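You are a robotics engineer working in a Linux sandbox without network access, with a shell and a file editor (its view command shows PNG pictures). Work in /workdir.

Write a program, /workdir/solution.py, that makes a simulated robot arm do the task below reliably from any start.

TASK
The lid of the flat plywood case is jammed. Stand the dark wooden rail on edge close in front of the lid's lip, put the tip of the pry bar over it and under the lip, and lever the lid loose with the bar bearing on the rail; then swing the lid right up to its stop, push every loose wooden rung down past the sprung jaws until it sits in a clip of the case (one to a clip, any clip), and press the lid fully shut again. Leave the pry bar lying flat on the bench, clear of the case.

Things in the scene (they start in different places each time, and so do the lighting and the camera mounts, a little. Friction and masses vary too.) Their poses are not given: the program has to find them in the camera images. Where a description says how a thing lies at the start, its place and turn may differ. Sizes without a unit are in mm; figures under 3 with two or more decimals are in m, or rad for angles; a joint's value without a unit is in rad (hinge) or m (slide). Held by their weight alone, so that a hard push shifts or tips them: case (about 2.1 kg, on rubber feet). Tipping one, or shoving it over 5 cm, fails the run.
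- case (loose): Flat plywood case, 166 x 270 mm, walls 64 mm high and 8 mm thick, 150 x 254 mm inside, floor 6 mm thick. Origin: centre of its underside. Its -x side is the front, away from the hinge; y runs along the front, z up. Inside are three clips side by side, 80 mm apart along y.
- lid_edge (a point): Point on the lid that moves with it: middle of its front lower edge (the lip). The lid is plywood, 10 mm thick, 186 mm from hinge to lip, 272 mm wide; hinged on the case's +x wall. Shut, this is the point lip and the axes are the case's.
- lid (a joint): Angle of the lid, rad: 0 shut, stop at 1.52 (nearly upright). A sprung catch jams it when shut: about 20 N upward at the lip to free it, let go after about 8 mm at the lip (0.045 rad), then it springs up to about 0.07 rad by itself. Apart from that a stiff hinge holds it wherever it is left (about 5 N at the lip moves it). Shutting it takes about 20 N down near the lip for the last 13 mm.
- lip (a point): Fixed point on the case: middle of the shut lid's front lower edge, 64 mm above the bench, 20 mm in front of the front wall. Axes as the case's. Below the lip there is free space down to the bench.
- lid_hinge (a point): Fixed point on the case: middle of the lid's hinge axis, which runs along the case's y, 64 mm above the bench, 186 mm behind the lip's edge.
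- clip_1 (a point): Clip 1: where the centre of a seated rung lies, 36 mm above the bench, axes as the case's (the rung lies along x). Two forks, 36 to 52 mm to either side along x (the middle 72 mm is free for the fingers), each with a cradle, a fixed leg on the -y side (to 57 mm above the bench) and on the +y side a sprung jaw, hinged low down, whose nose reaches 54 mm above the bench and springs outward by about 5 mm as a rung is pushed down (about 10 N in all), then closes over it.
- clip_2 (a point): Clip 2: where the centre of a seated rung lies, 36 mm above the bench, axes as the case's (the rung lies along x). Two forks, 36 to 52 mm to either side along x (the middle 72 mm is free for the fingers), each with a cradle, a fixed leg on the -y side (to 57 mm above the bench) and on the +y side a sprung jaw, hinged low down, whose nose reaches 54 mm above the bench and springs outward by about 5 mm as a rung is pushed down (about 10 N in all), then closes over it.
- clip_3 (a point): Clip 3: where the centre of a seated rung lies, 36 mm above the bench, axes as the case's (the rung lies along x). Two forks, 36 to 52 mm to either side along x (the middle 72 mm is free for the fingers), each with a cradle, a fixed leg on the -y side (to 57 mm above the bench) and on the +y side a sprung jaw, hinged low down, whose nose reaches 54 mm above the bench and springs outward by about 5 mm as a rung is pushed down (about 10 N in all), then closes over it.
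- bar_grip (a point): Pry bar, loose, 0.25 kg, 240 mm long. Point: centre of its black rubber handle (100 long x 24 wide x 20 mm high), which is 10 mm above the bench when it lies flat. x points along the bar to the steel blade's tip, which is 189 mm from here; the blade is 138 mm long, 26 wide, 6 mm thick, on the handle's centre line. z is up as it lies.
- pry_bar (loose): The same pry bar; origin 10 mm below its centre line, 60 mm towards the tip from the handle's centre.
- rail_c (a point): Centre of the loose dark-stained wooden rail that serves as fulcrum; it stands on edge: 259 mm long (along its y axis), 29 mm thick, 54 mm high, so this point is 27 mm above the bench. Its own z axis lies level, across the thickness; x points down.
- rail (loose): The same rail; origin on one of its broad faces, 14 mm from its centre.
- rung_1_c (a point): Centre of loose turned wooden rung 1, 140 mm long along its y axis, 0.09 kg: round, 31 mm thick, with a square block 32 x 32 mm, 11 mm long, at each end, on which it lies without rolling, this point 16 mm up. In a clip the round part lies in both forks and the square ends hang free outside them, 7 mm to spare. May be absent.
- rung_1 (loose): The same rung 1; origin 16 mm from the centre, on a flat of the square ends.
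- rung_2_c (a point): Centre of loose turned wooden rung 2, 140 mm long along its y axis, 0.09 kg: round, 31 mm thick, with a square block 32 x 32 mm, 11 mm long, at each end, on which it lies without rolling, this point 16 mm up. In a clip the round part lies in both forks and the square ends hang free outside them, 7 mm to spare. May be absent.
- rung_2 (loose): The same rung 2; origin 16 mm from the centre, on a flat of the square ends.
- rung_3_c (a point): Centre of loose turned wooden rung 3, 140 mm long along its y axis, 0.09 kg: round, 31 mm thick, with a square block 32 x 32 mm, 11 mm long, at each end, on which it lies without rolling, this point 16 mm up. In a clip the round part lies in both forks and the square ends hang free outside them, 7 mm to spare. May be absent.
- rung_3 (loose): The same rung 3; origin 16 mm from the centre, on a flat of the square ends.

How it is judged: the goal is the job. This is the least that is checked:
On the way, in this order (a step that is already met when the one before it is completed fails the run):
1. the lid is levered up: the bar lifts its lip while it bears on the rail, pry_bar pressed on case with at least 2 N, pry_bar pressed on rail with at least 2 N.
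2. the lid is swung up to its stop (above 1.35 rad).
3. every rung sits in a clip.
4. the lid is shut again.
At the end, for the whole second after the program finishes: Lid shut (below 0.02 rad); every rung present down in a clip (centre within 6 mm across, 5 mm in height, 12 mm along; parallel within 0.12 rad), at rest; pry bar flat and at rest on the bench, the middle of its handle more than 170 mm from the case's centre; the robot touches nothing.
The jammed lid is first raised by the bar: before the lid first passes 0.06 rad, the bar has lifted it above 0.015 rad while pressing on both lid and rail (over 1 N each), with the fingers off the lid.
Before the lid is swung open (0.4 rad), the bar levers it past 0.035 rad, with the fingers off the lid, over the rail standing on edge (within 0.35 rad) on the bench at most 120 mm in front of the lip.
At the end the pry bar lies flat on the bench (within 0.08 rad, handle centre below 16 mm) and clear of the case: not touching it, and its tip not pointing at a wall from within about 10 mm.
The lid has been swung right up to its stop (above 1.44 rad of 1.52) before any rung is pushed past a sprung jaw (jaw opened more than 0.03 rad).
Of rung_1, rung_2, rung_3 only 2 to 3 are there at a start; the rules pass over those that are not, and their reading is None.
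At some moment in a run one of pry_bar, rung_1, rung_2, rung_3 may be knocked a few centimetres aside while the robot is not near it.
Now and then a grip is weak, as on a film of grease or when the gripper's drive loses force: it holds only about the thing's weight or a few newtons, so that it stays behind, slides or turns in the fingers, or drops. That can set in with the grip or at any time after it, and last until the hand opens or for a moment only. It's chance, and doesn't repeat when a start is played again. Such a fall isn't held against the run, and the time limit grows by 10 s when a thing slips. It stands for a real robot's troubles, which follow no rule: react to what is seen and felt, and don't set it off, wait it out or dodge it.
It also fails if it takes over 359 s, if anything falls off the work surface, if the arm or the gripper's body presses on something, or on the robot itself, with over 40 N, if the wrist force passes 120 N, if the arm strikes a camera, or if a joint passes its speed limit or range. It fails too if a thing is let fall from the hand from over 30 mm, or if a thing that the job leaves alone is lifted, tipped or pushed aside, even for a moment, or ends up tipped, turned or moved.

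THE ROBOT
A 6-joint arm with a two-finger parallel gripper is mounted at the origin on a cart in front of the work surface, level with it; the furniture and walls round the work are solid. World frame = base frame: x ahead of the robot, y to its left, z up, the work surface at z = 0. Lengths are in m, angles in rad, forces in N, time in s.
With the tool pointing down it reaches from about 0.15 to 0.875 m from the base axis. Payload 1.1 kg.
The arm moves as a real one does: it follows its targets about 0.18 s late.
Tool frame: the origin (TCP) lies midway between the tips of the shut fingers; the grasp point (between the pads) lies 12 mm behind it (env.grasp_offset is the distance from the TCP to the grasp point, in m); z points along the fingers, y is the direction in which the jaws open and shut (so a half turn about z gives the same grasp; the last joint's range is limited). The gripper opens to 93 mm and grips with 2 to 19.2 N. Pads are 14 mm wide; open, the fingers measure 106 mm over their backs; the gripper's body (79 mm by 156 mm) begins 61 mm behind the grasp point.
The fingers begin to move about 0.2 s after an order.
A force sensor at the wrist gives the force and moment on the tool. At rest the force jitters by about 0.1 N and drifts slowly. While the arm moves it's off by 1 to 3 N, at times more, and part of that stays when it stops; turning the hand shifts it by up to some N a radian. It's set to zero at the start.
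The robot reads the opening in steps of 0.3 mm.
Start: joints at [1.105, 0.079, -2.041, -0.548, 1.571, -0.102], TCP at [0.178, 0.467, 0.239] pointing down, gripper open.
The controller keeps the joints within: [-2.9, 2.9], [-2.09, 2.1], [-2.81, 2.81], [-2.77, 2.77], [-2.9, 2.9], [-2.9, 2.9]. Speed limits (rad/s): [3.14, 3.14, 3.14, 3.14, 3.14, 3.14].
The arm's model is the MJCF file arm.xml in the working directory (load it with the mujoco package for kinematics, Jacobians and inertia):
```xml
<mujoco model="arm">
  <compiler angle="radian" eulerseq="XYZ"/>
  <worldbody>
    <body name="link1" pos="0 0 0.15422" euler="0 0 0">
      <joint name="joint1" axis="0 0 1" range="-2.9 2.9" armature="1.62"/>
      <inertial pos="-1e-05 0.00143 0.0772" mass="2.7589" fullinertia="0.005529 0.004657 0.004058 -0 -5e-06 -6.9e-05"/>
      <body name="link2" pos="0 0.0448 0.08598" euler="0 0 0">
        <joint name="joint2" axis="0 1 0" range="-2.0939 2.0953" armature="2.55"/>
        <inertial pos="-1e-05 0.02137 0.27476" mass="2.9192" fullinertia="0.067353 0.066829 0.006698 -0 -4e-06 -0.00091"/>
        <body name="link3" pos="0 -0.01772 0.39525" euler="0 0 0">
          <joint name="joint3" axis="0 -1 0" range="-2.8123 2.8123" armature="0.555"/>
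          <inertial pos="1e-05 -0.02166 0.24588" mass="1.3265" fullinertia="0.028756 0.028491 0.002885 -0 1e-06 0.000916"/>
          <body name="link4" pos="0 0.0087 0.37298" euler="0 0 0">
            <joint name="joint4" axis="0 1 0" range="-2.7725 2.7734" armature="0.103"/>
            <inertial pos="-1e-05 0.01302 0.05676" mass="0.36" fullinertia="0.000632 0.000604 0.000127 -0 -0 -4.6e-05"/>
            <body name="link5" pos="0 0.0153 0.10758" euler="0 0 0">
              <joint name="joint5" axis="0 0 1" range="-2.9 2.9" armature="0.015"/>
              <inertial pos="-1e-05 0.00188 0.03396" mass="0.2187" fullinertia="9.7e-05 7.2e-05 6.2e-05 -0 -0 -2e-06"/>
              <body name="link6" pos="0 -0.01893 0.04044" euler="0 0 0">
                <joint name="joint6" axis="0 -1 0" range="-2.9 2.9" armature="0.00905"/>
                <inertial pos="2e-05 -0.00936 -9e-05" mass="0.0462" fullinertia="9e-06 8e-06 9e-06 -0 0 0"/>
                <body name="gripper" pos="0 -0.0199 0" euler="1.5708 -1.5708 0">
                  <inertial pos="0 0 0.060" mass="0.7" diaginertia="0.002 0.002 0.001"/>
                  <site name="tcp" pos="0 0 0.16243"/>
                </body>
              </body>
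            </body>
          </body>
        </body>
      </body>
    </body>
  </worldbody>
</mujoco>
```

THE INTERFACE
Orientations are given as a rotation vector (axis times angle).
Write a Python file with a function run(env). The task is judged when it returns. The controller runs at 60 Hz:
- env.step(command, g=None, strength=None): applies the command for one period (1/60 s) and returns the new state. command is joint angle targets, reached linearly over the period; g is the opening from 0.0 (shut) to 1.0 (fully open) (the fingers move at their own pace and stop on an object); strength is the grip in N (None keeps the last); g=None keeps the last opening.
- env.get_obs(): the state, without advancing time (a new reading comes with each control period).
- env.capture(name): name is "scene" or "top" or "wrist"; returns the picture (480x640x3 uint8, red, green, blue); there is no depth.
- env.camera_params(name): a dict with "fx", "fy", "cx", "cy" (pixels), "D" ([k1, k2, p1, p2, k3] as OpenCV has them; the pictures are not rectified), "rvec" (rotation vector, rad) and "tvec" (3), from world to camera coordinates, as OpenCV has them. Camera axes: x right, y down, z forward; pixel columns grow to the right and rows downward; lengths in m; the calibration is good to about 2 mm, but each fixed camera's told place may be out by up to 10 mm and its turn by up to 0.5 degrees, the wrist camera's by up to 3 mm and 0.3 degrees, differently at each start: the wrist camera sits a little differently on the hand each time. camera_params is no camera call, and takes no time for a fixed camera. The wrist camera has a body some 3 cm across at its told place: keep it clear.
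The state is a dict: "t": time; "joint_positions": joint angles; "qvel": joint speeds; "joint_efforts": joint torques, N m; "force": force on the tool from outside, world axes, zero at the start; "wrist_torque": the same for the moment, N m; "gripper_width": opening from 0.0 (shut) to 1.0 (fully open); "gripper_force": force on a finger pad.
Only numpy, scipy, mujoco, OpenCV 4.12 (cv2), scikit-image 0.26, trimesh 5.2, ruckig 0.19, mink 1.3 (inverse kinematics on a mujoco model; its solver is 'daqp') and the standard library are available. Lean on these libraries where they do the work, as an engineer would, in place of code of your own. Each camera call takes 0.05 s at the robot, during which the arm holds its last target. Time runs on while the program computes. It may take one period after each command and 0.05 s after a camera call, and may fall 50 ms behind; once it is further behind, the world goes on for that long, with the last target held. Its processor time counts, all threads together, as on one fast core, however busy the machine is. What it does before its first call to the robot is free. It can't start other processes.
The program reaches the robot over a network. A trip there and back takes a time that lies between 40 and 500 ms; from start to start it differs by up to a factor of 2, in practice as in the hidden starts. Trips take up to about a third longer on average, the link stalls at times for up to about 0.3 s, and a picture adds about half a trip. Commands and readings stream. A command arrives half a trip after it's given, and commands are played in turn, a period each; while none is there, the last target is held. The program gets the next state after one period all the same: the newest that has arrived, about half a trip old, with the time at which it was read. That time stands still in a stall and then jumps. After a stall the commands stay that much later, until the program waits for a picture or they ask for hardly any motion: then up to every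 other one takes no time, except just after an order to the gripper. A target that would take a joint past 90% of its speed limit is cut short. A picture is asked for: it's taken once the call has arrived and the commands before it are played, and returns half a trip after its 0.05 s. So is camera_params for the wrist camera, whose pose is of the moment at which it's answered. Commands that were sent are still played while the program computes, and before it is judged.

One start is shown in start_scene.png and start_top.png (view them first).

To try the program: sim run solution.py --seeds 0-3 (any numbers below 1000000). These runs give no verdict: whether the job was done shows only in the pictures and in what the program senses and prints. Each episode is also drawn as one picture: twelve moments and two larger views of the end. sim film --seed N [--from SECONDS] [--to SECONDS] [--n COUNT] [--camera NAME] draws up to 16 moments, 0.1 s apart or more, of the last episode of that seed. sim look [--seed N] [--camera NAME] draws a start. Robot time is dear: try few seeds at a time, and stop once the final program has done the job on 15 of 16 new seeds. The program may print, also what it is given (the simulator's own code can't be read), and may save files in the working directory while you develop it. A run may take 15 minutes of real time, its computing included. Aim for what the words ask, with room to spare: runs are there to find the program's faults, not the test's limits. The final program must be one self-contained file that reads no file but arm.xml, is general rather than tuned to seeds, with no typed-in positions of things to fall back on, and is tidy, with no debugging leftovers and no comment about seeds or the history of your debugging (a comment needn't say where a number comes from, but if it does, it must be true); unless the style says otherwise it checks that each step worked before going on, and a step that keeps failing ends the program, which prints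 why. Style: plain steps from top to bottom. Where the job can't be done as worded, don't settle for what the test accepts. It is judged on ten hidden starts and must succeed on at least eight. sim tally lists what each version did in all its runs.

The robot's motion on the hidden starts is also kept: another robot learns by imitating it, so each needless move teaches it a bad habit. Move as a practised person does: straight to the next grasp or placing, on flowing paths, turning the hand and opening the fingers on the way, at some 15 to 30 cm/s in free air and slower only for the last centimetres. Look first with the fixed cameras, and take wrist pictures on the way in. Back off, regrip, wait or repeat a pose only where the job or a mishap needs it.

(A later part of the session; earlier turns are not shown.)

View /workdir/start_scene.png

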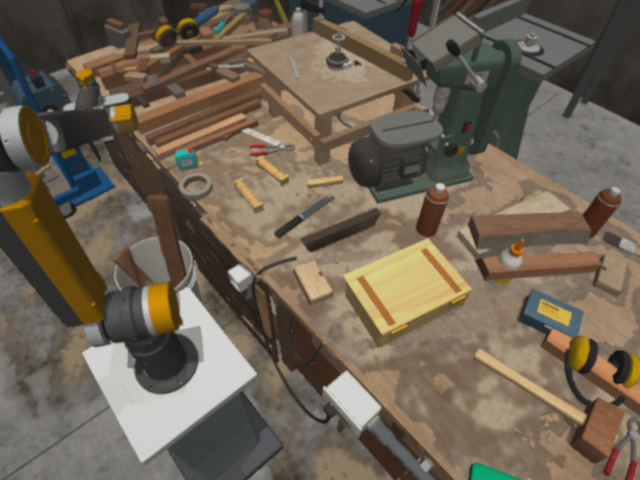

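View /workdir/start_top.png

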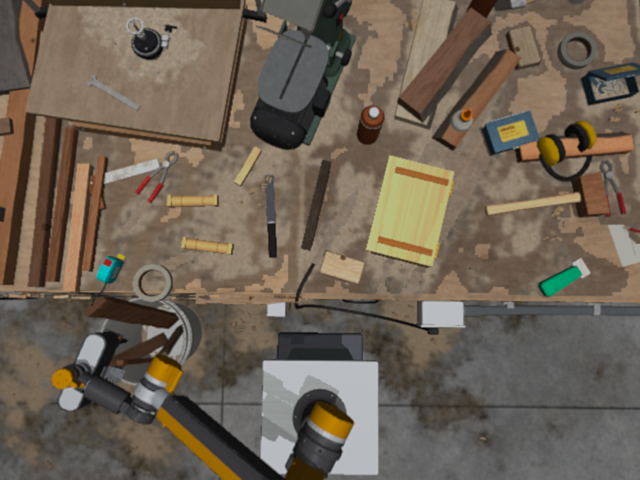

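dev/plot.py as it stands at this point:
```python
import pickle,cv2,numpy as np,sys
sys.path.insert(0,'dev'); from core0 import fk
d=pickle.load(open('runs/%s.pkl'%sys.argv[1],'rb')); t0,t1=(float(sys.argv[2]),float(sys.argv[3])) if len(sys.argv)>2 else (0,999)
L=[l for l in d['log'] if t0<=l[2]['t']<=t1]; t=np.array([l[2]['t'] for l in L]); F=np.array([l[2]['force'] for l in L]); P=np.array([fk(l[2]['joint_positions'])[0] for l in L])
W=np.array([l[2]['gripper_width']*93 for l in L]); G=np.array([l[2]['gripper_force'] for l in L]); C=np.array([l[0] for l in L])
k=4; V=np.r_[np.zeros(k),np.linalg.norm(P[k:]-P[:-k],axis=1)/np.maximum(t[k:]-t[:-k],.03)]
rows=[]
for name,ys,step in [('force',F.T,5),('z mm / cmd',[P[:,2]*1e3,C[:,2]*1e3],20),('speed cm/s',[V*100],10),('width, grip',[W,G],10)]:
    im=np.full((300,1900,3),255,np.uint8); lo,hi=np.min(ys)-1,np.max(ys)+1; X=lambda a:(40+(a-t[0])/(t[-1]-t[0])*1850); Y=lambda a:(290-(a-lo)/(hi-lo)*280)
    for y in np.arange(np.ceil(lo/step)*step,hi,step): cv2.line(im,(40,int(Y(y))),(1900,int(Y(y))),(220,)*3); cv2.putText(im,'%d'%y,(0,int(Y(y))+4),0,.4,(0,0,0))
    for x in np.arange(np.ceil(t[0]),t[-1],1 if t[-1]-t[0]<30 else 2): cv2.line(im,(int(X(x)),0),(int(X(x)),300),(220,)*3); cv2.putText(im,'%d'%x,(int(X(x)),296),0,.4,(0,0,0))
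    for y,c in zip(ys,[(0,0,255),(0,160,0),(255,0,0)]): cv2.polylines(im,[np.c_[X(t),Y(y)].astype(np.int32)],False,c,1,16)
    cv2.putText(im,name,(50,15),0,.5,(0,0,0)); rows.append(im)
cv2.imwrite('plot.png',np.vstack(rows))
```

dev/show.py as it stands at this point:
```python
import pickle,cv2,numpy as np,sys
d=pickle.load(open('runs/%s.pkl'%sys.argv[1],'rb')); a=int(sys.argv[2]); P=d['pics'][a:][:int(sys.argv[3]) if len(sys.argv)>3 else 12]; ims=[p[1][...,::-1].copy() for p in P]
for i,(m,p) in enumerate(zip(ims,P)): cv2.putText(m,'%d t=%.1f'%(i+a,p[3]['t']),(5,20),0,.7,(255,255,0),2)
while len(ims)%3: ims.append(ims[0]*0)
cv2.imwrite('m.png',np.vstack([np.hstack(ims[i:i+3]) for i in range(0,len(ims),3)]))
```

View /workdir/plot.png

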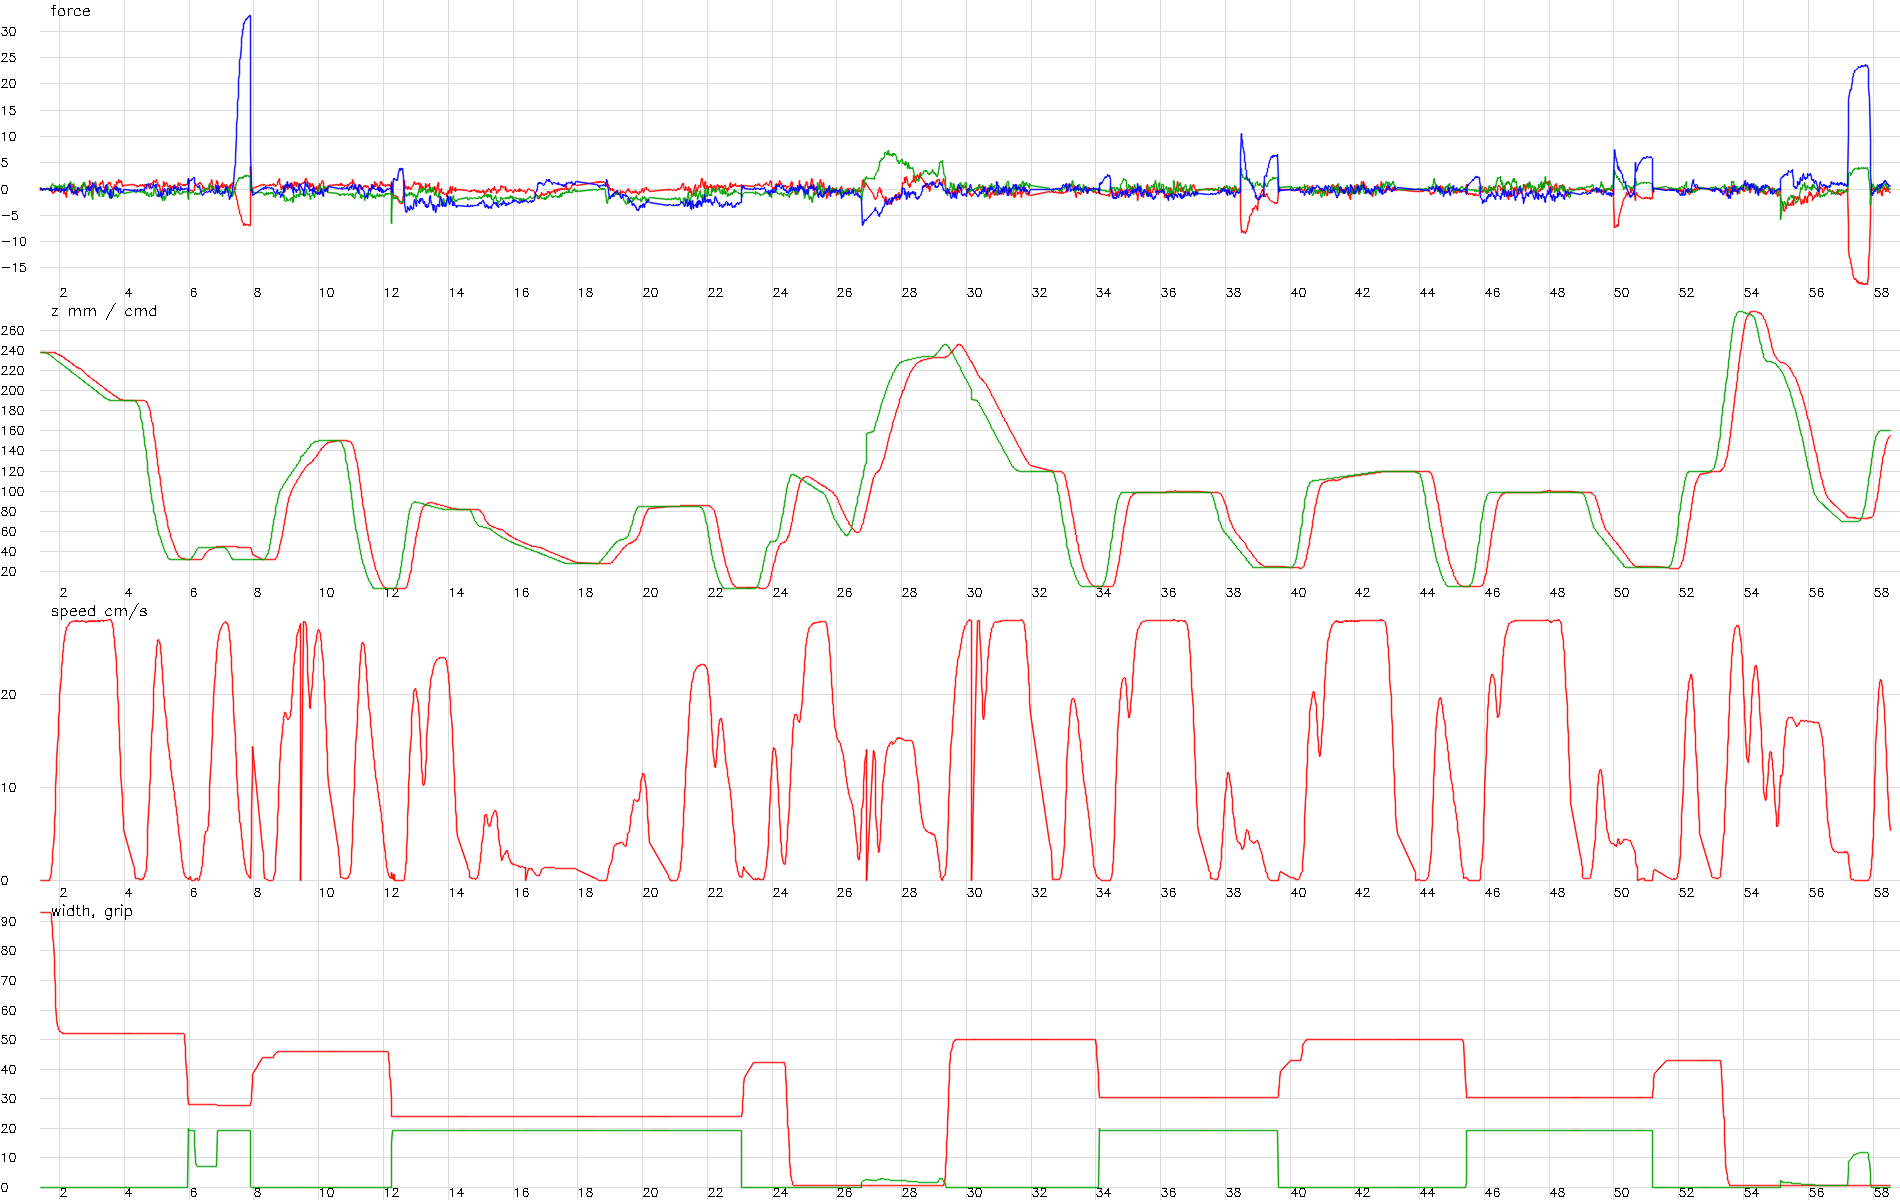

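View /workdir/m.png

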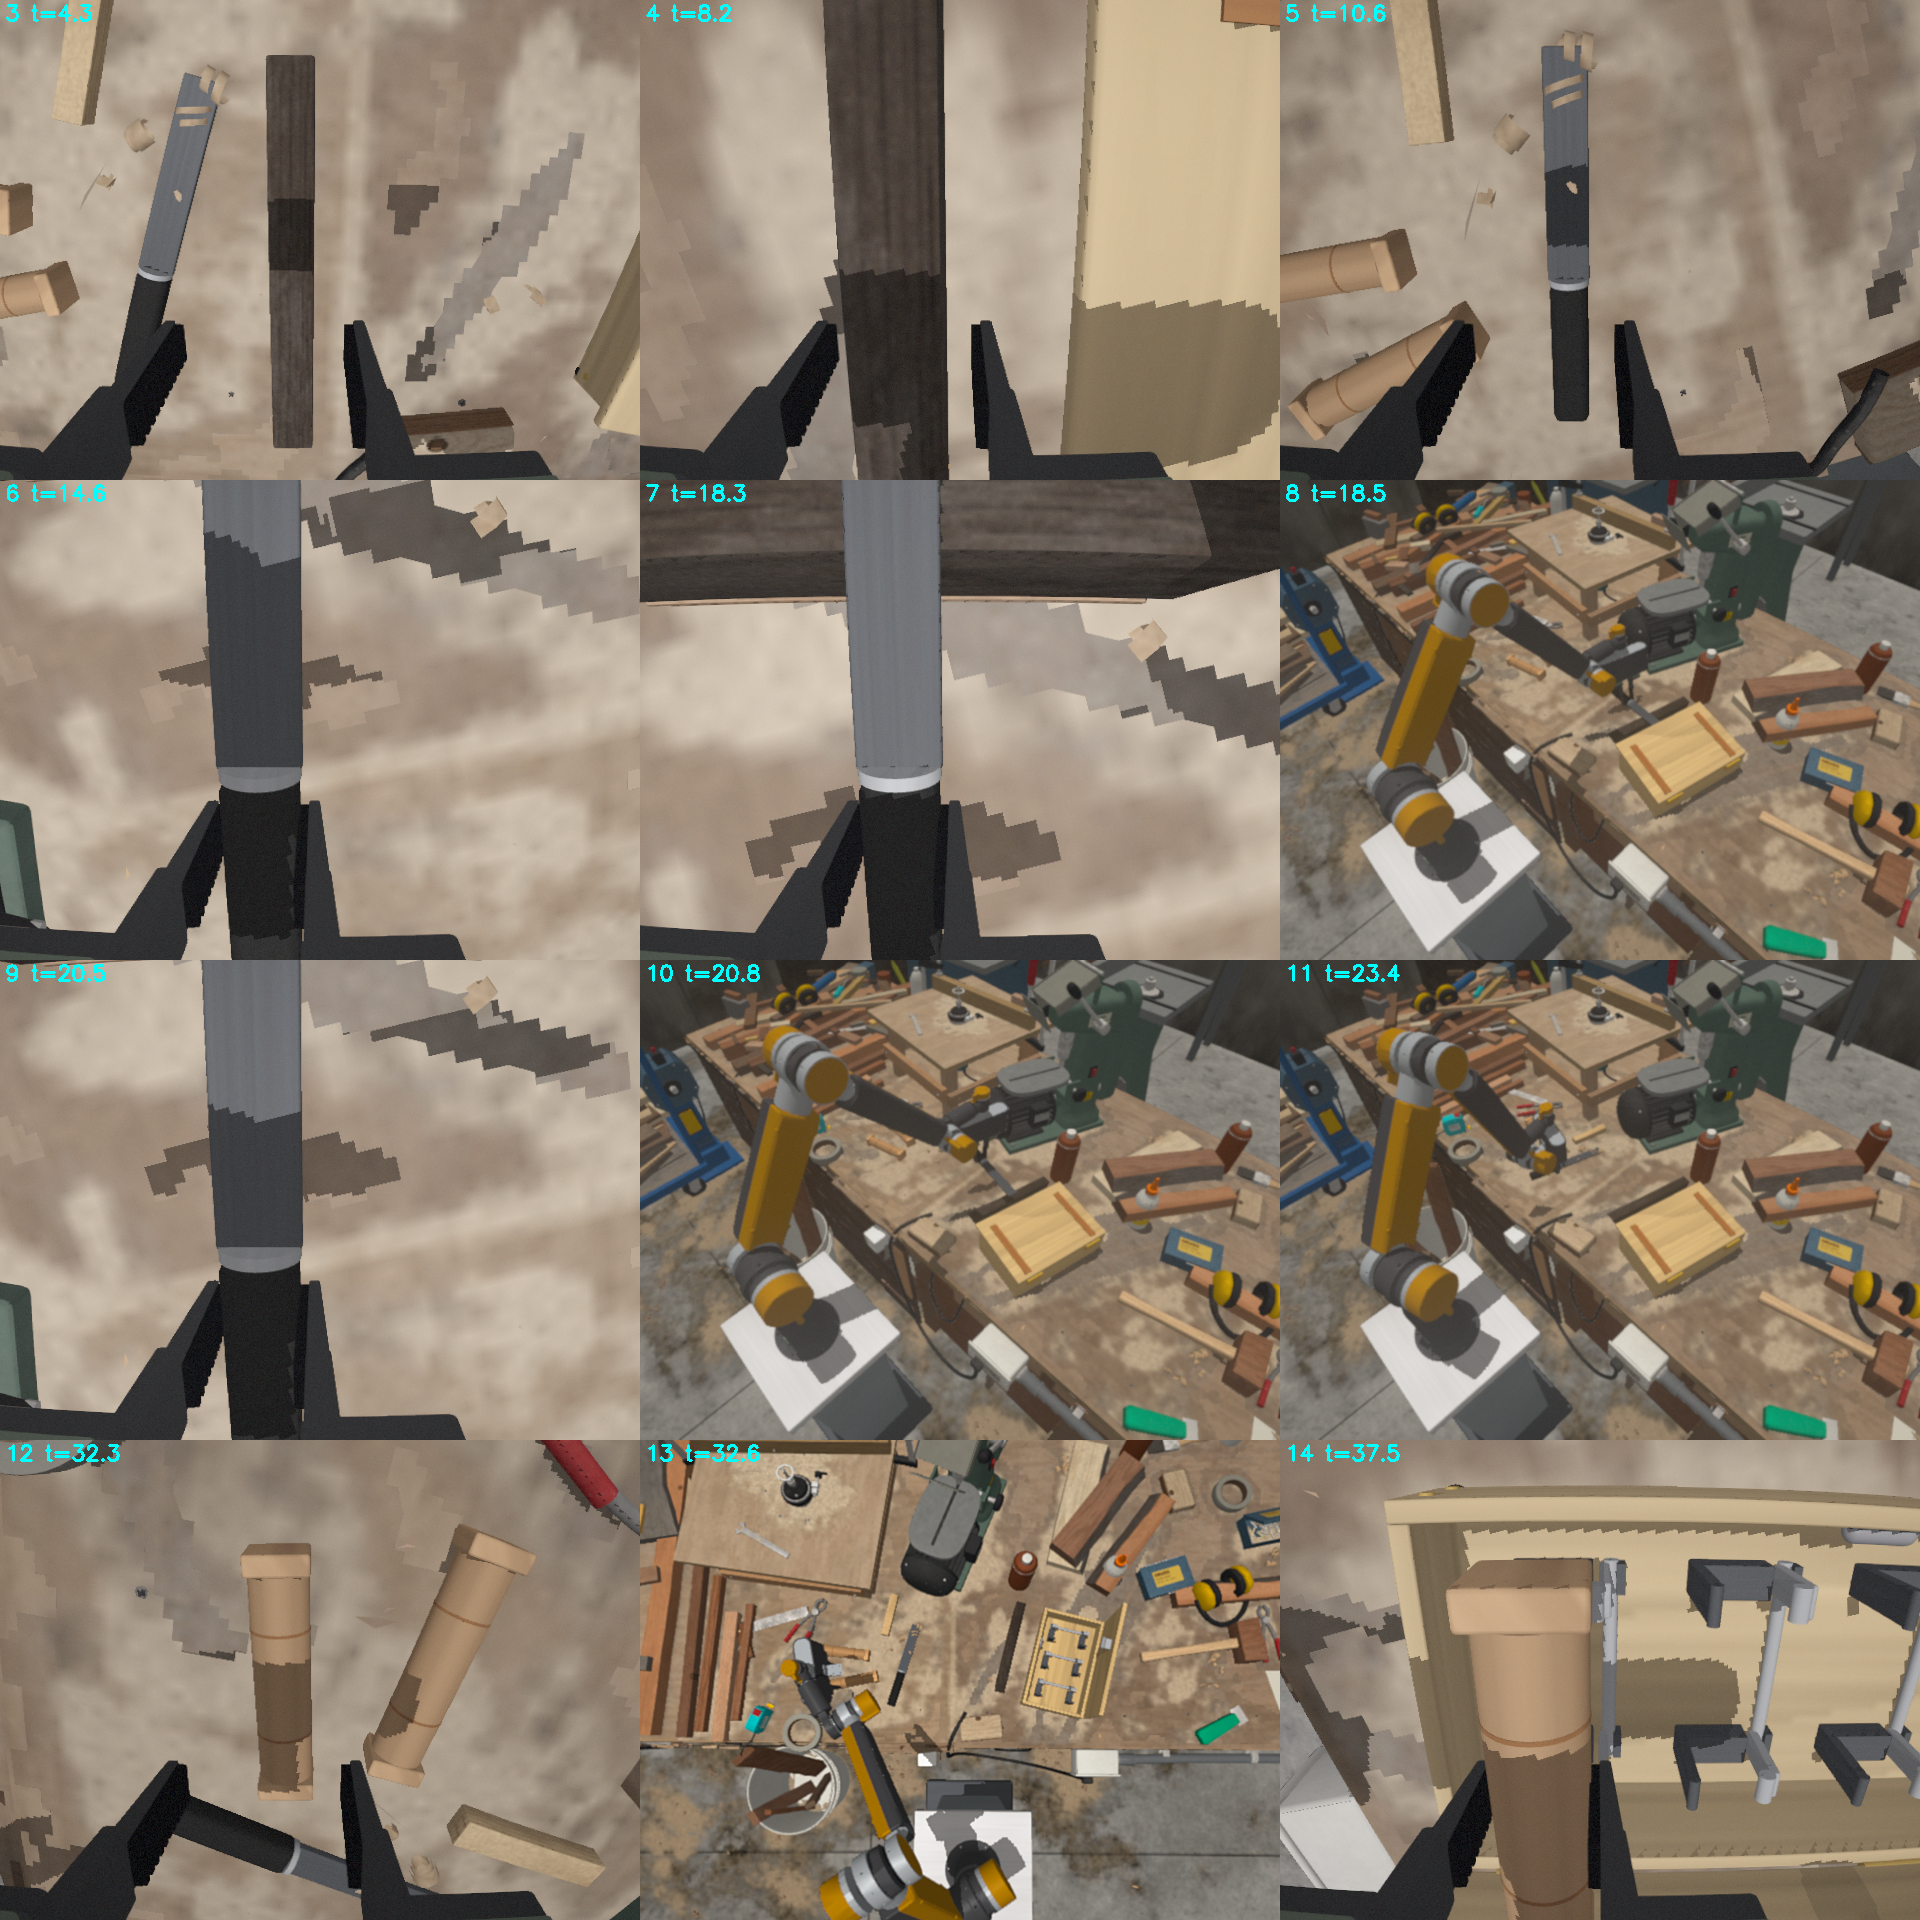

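```bash
cd /workdir; python dev/plot.py 0 12 30; python dev/show.py 0 15
```

View /workdir/plot.png

View /workdir/m.png

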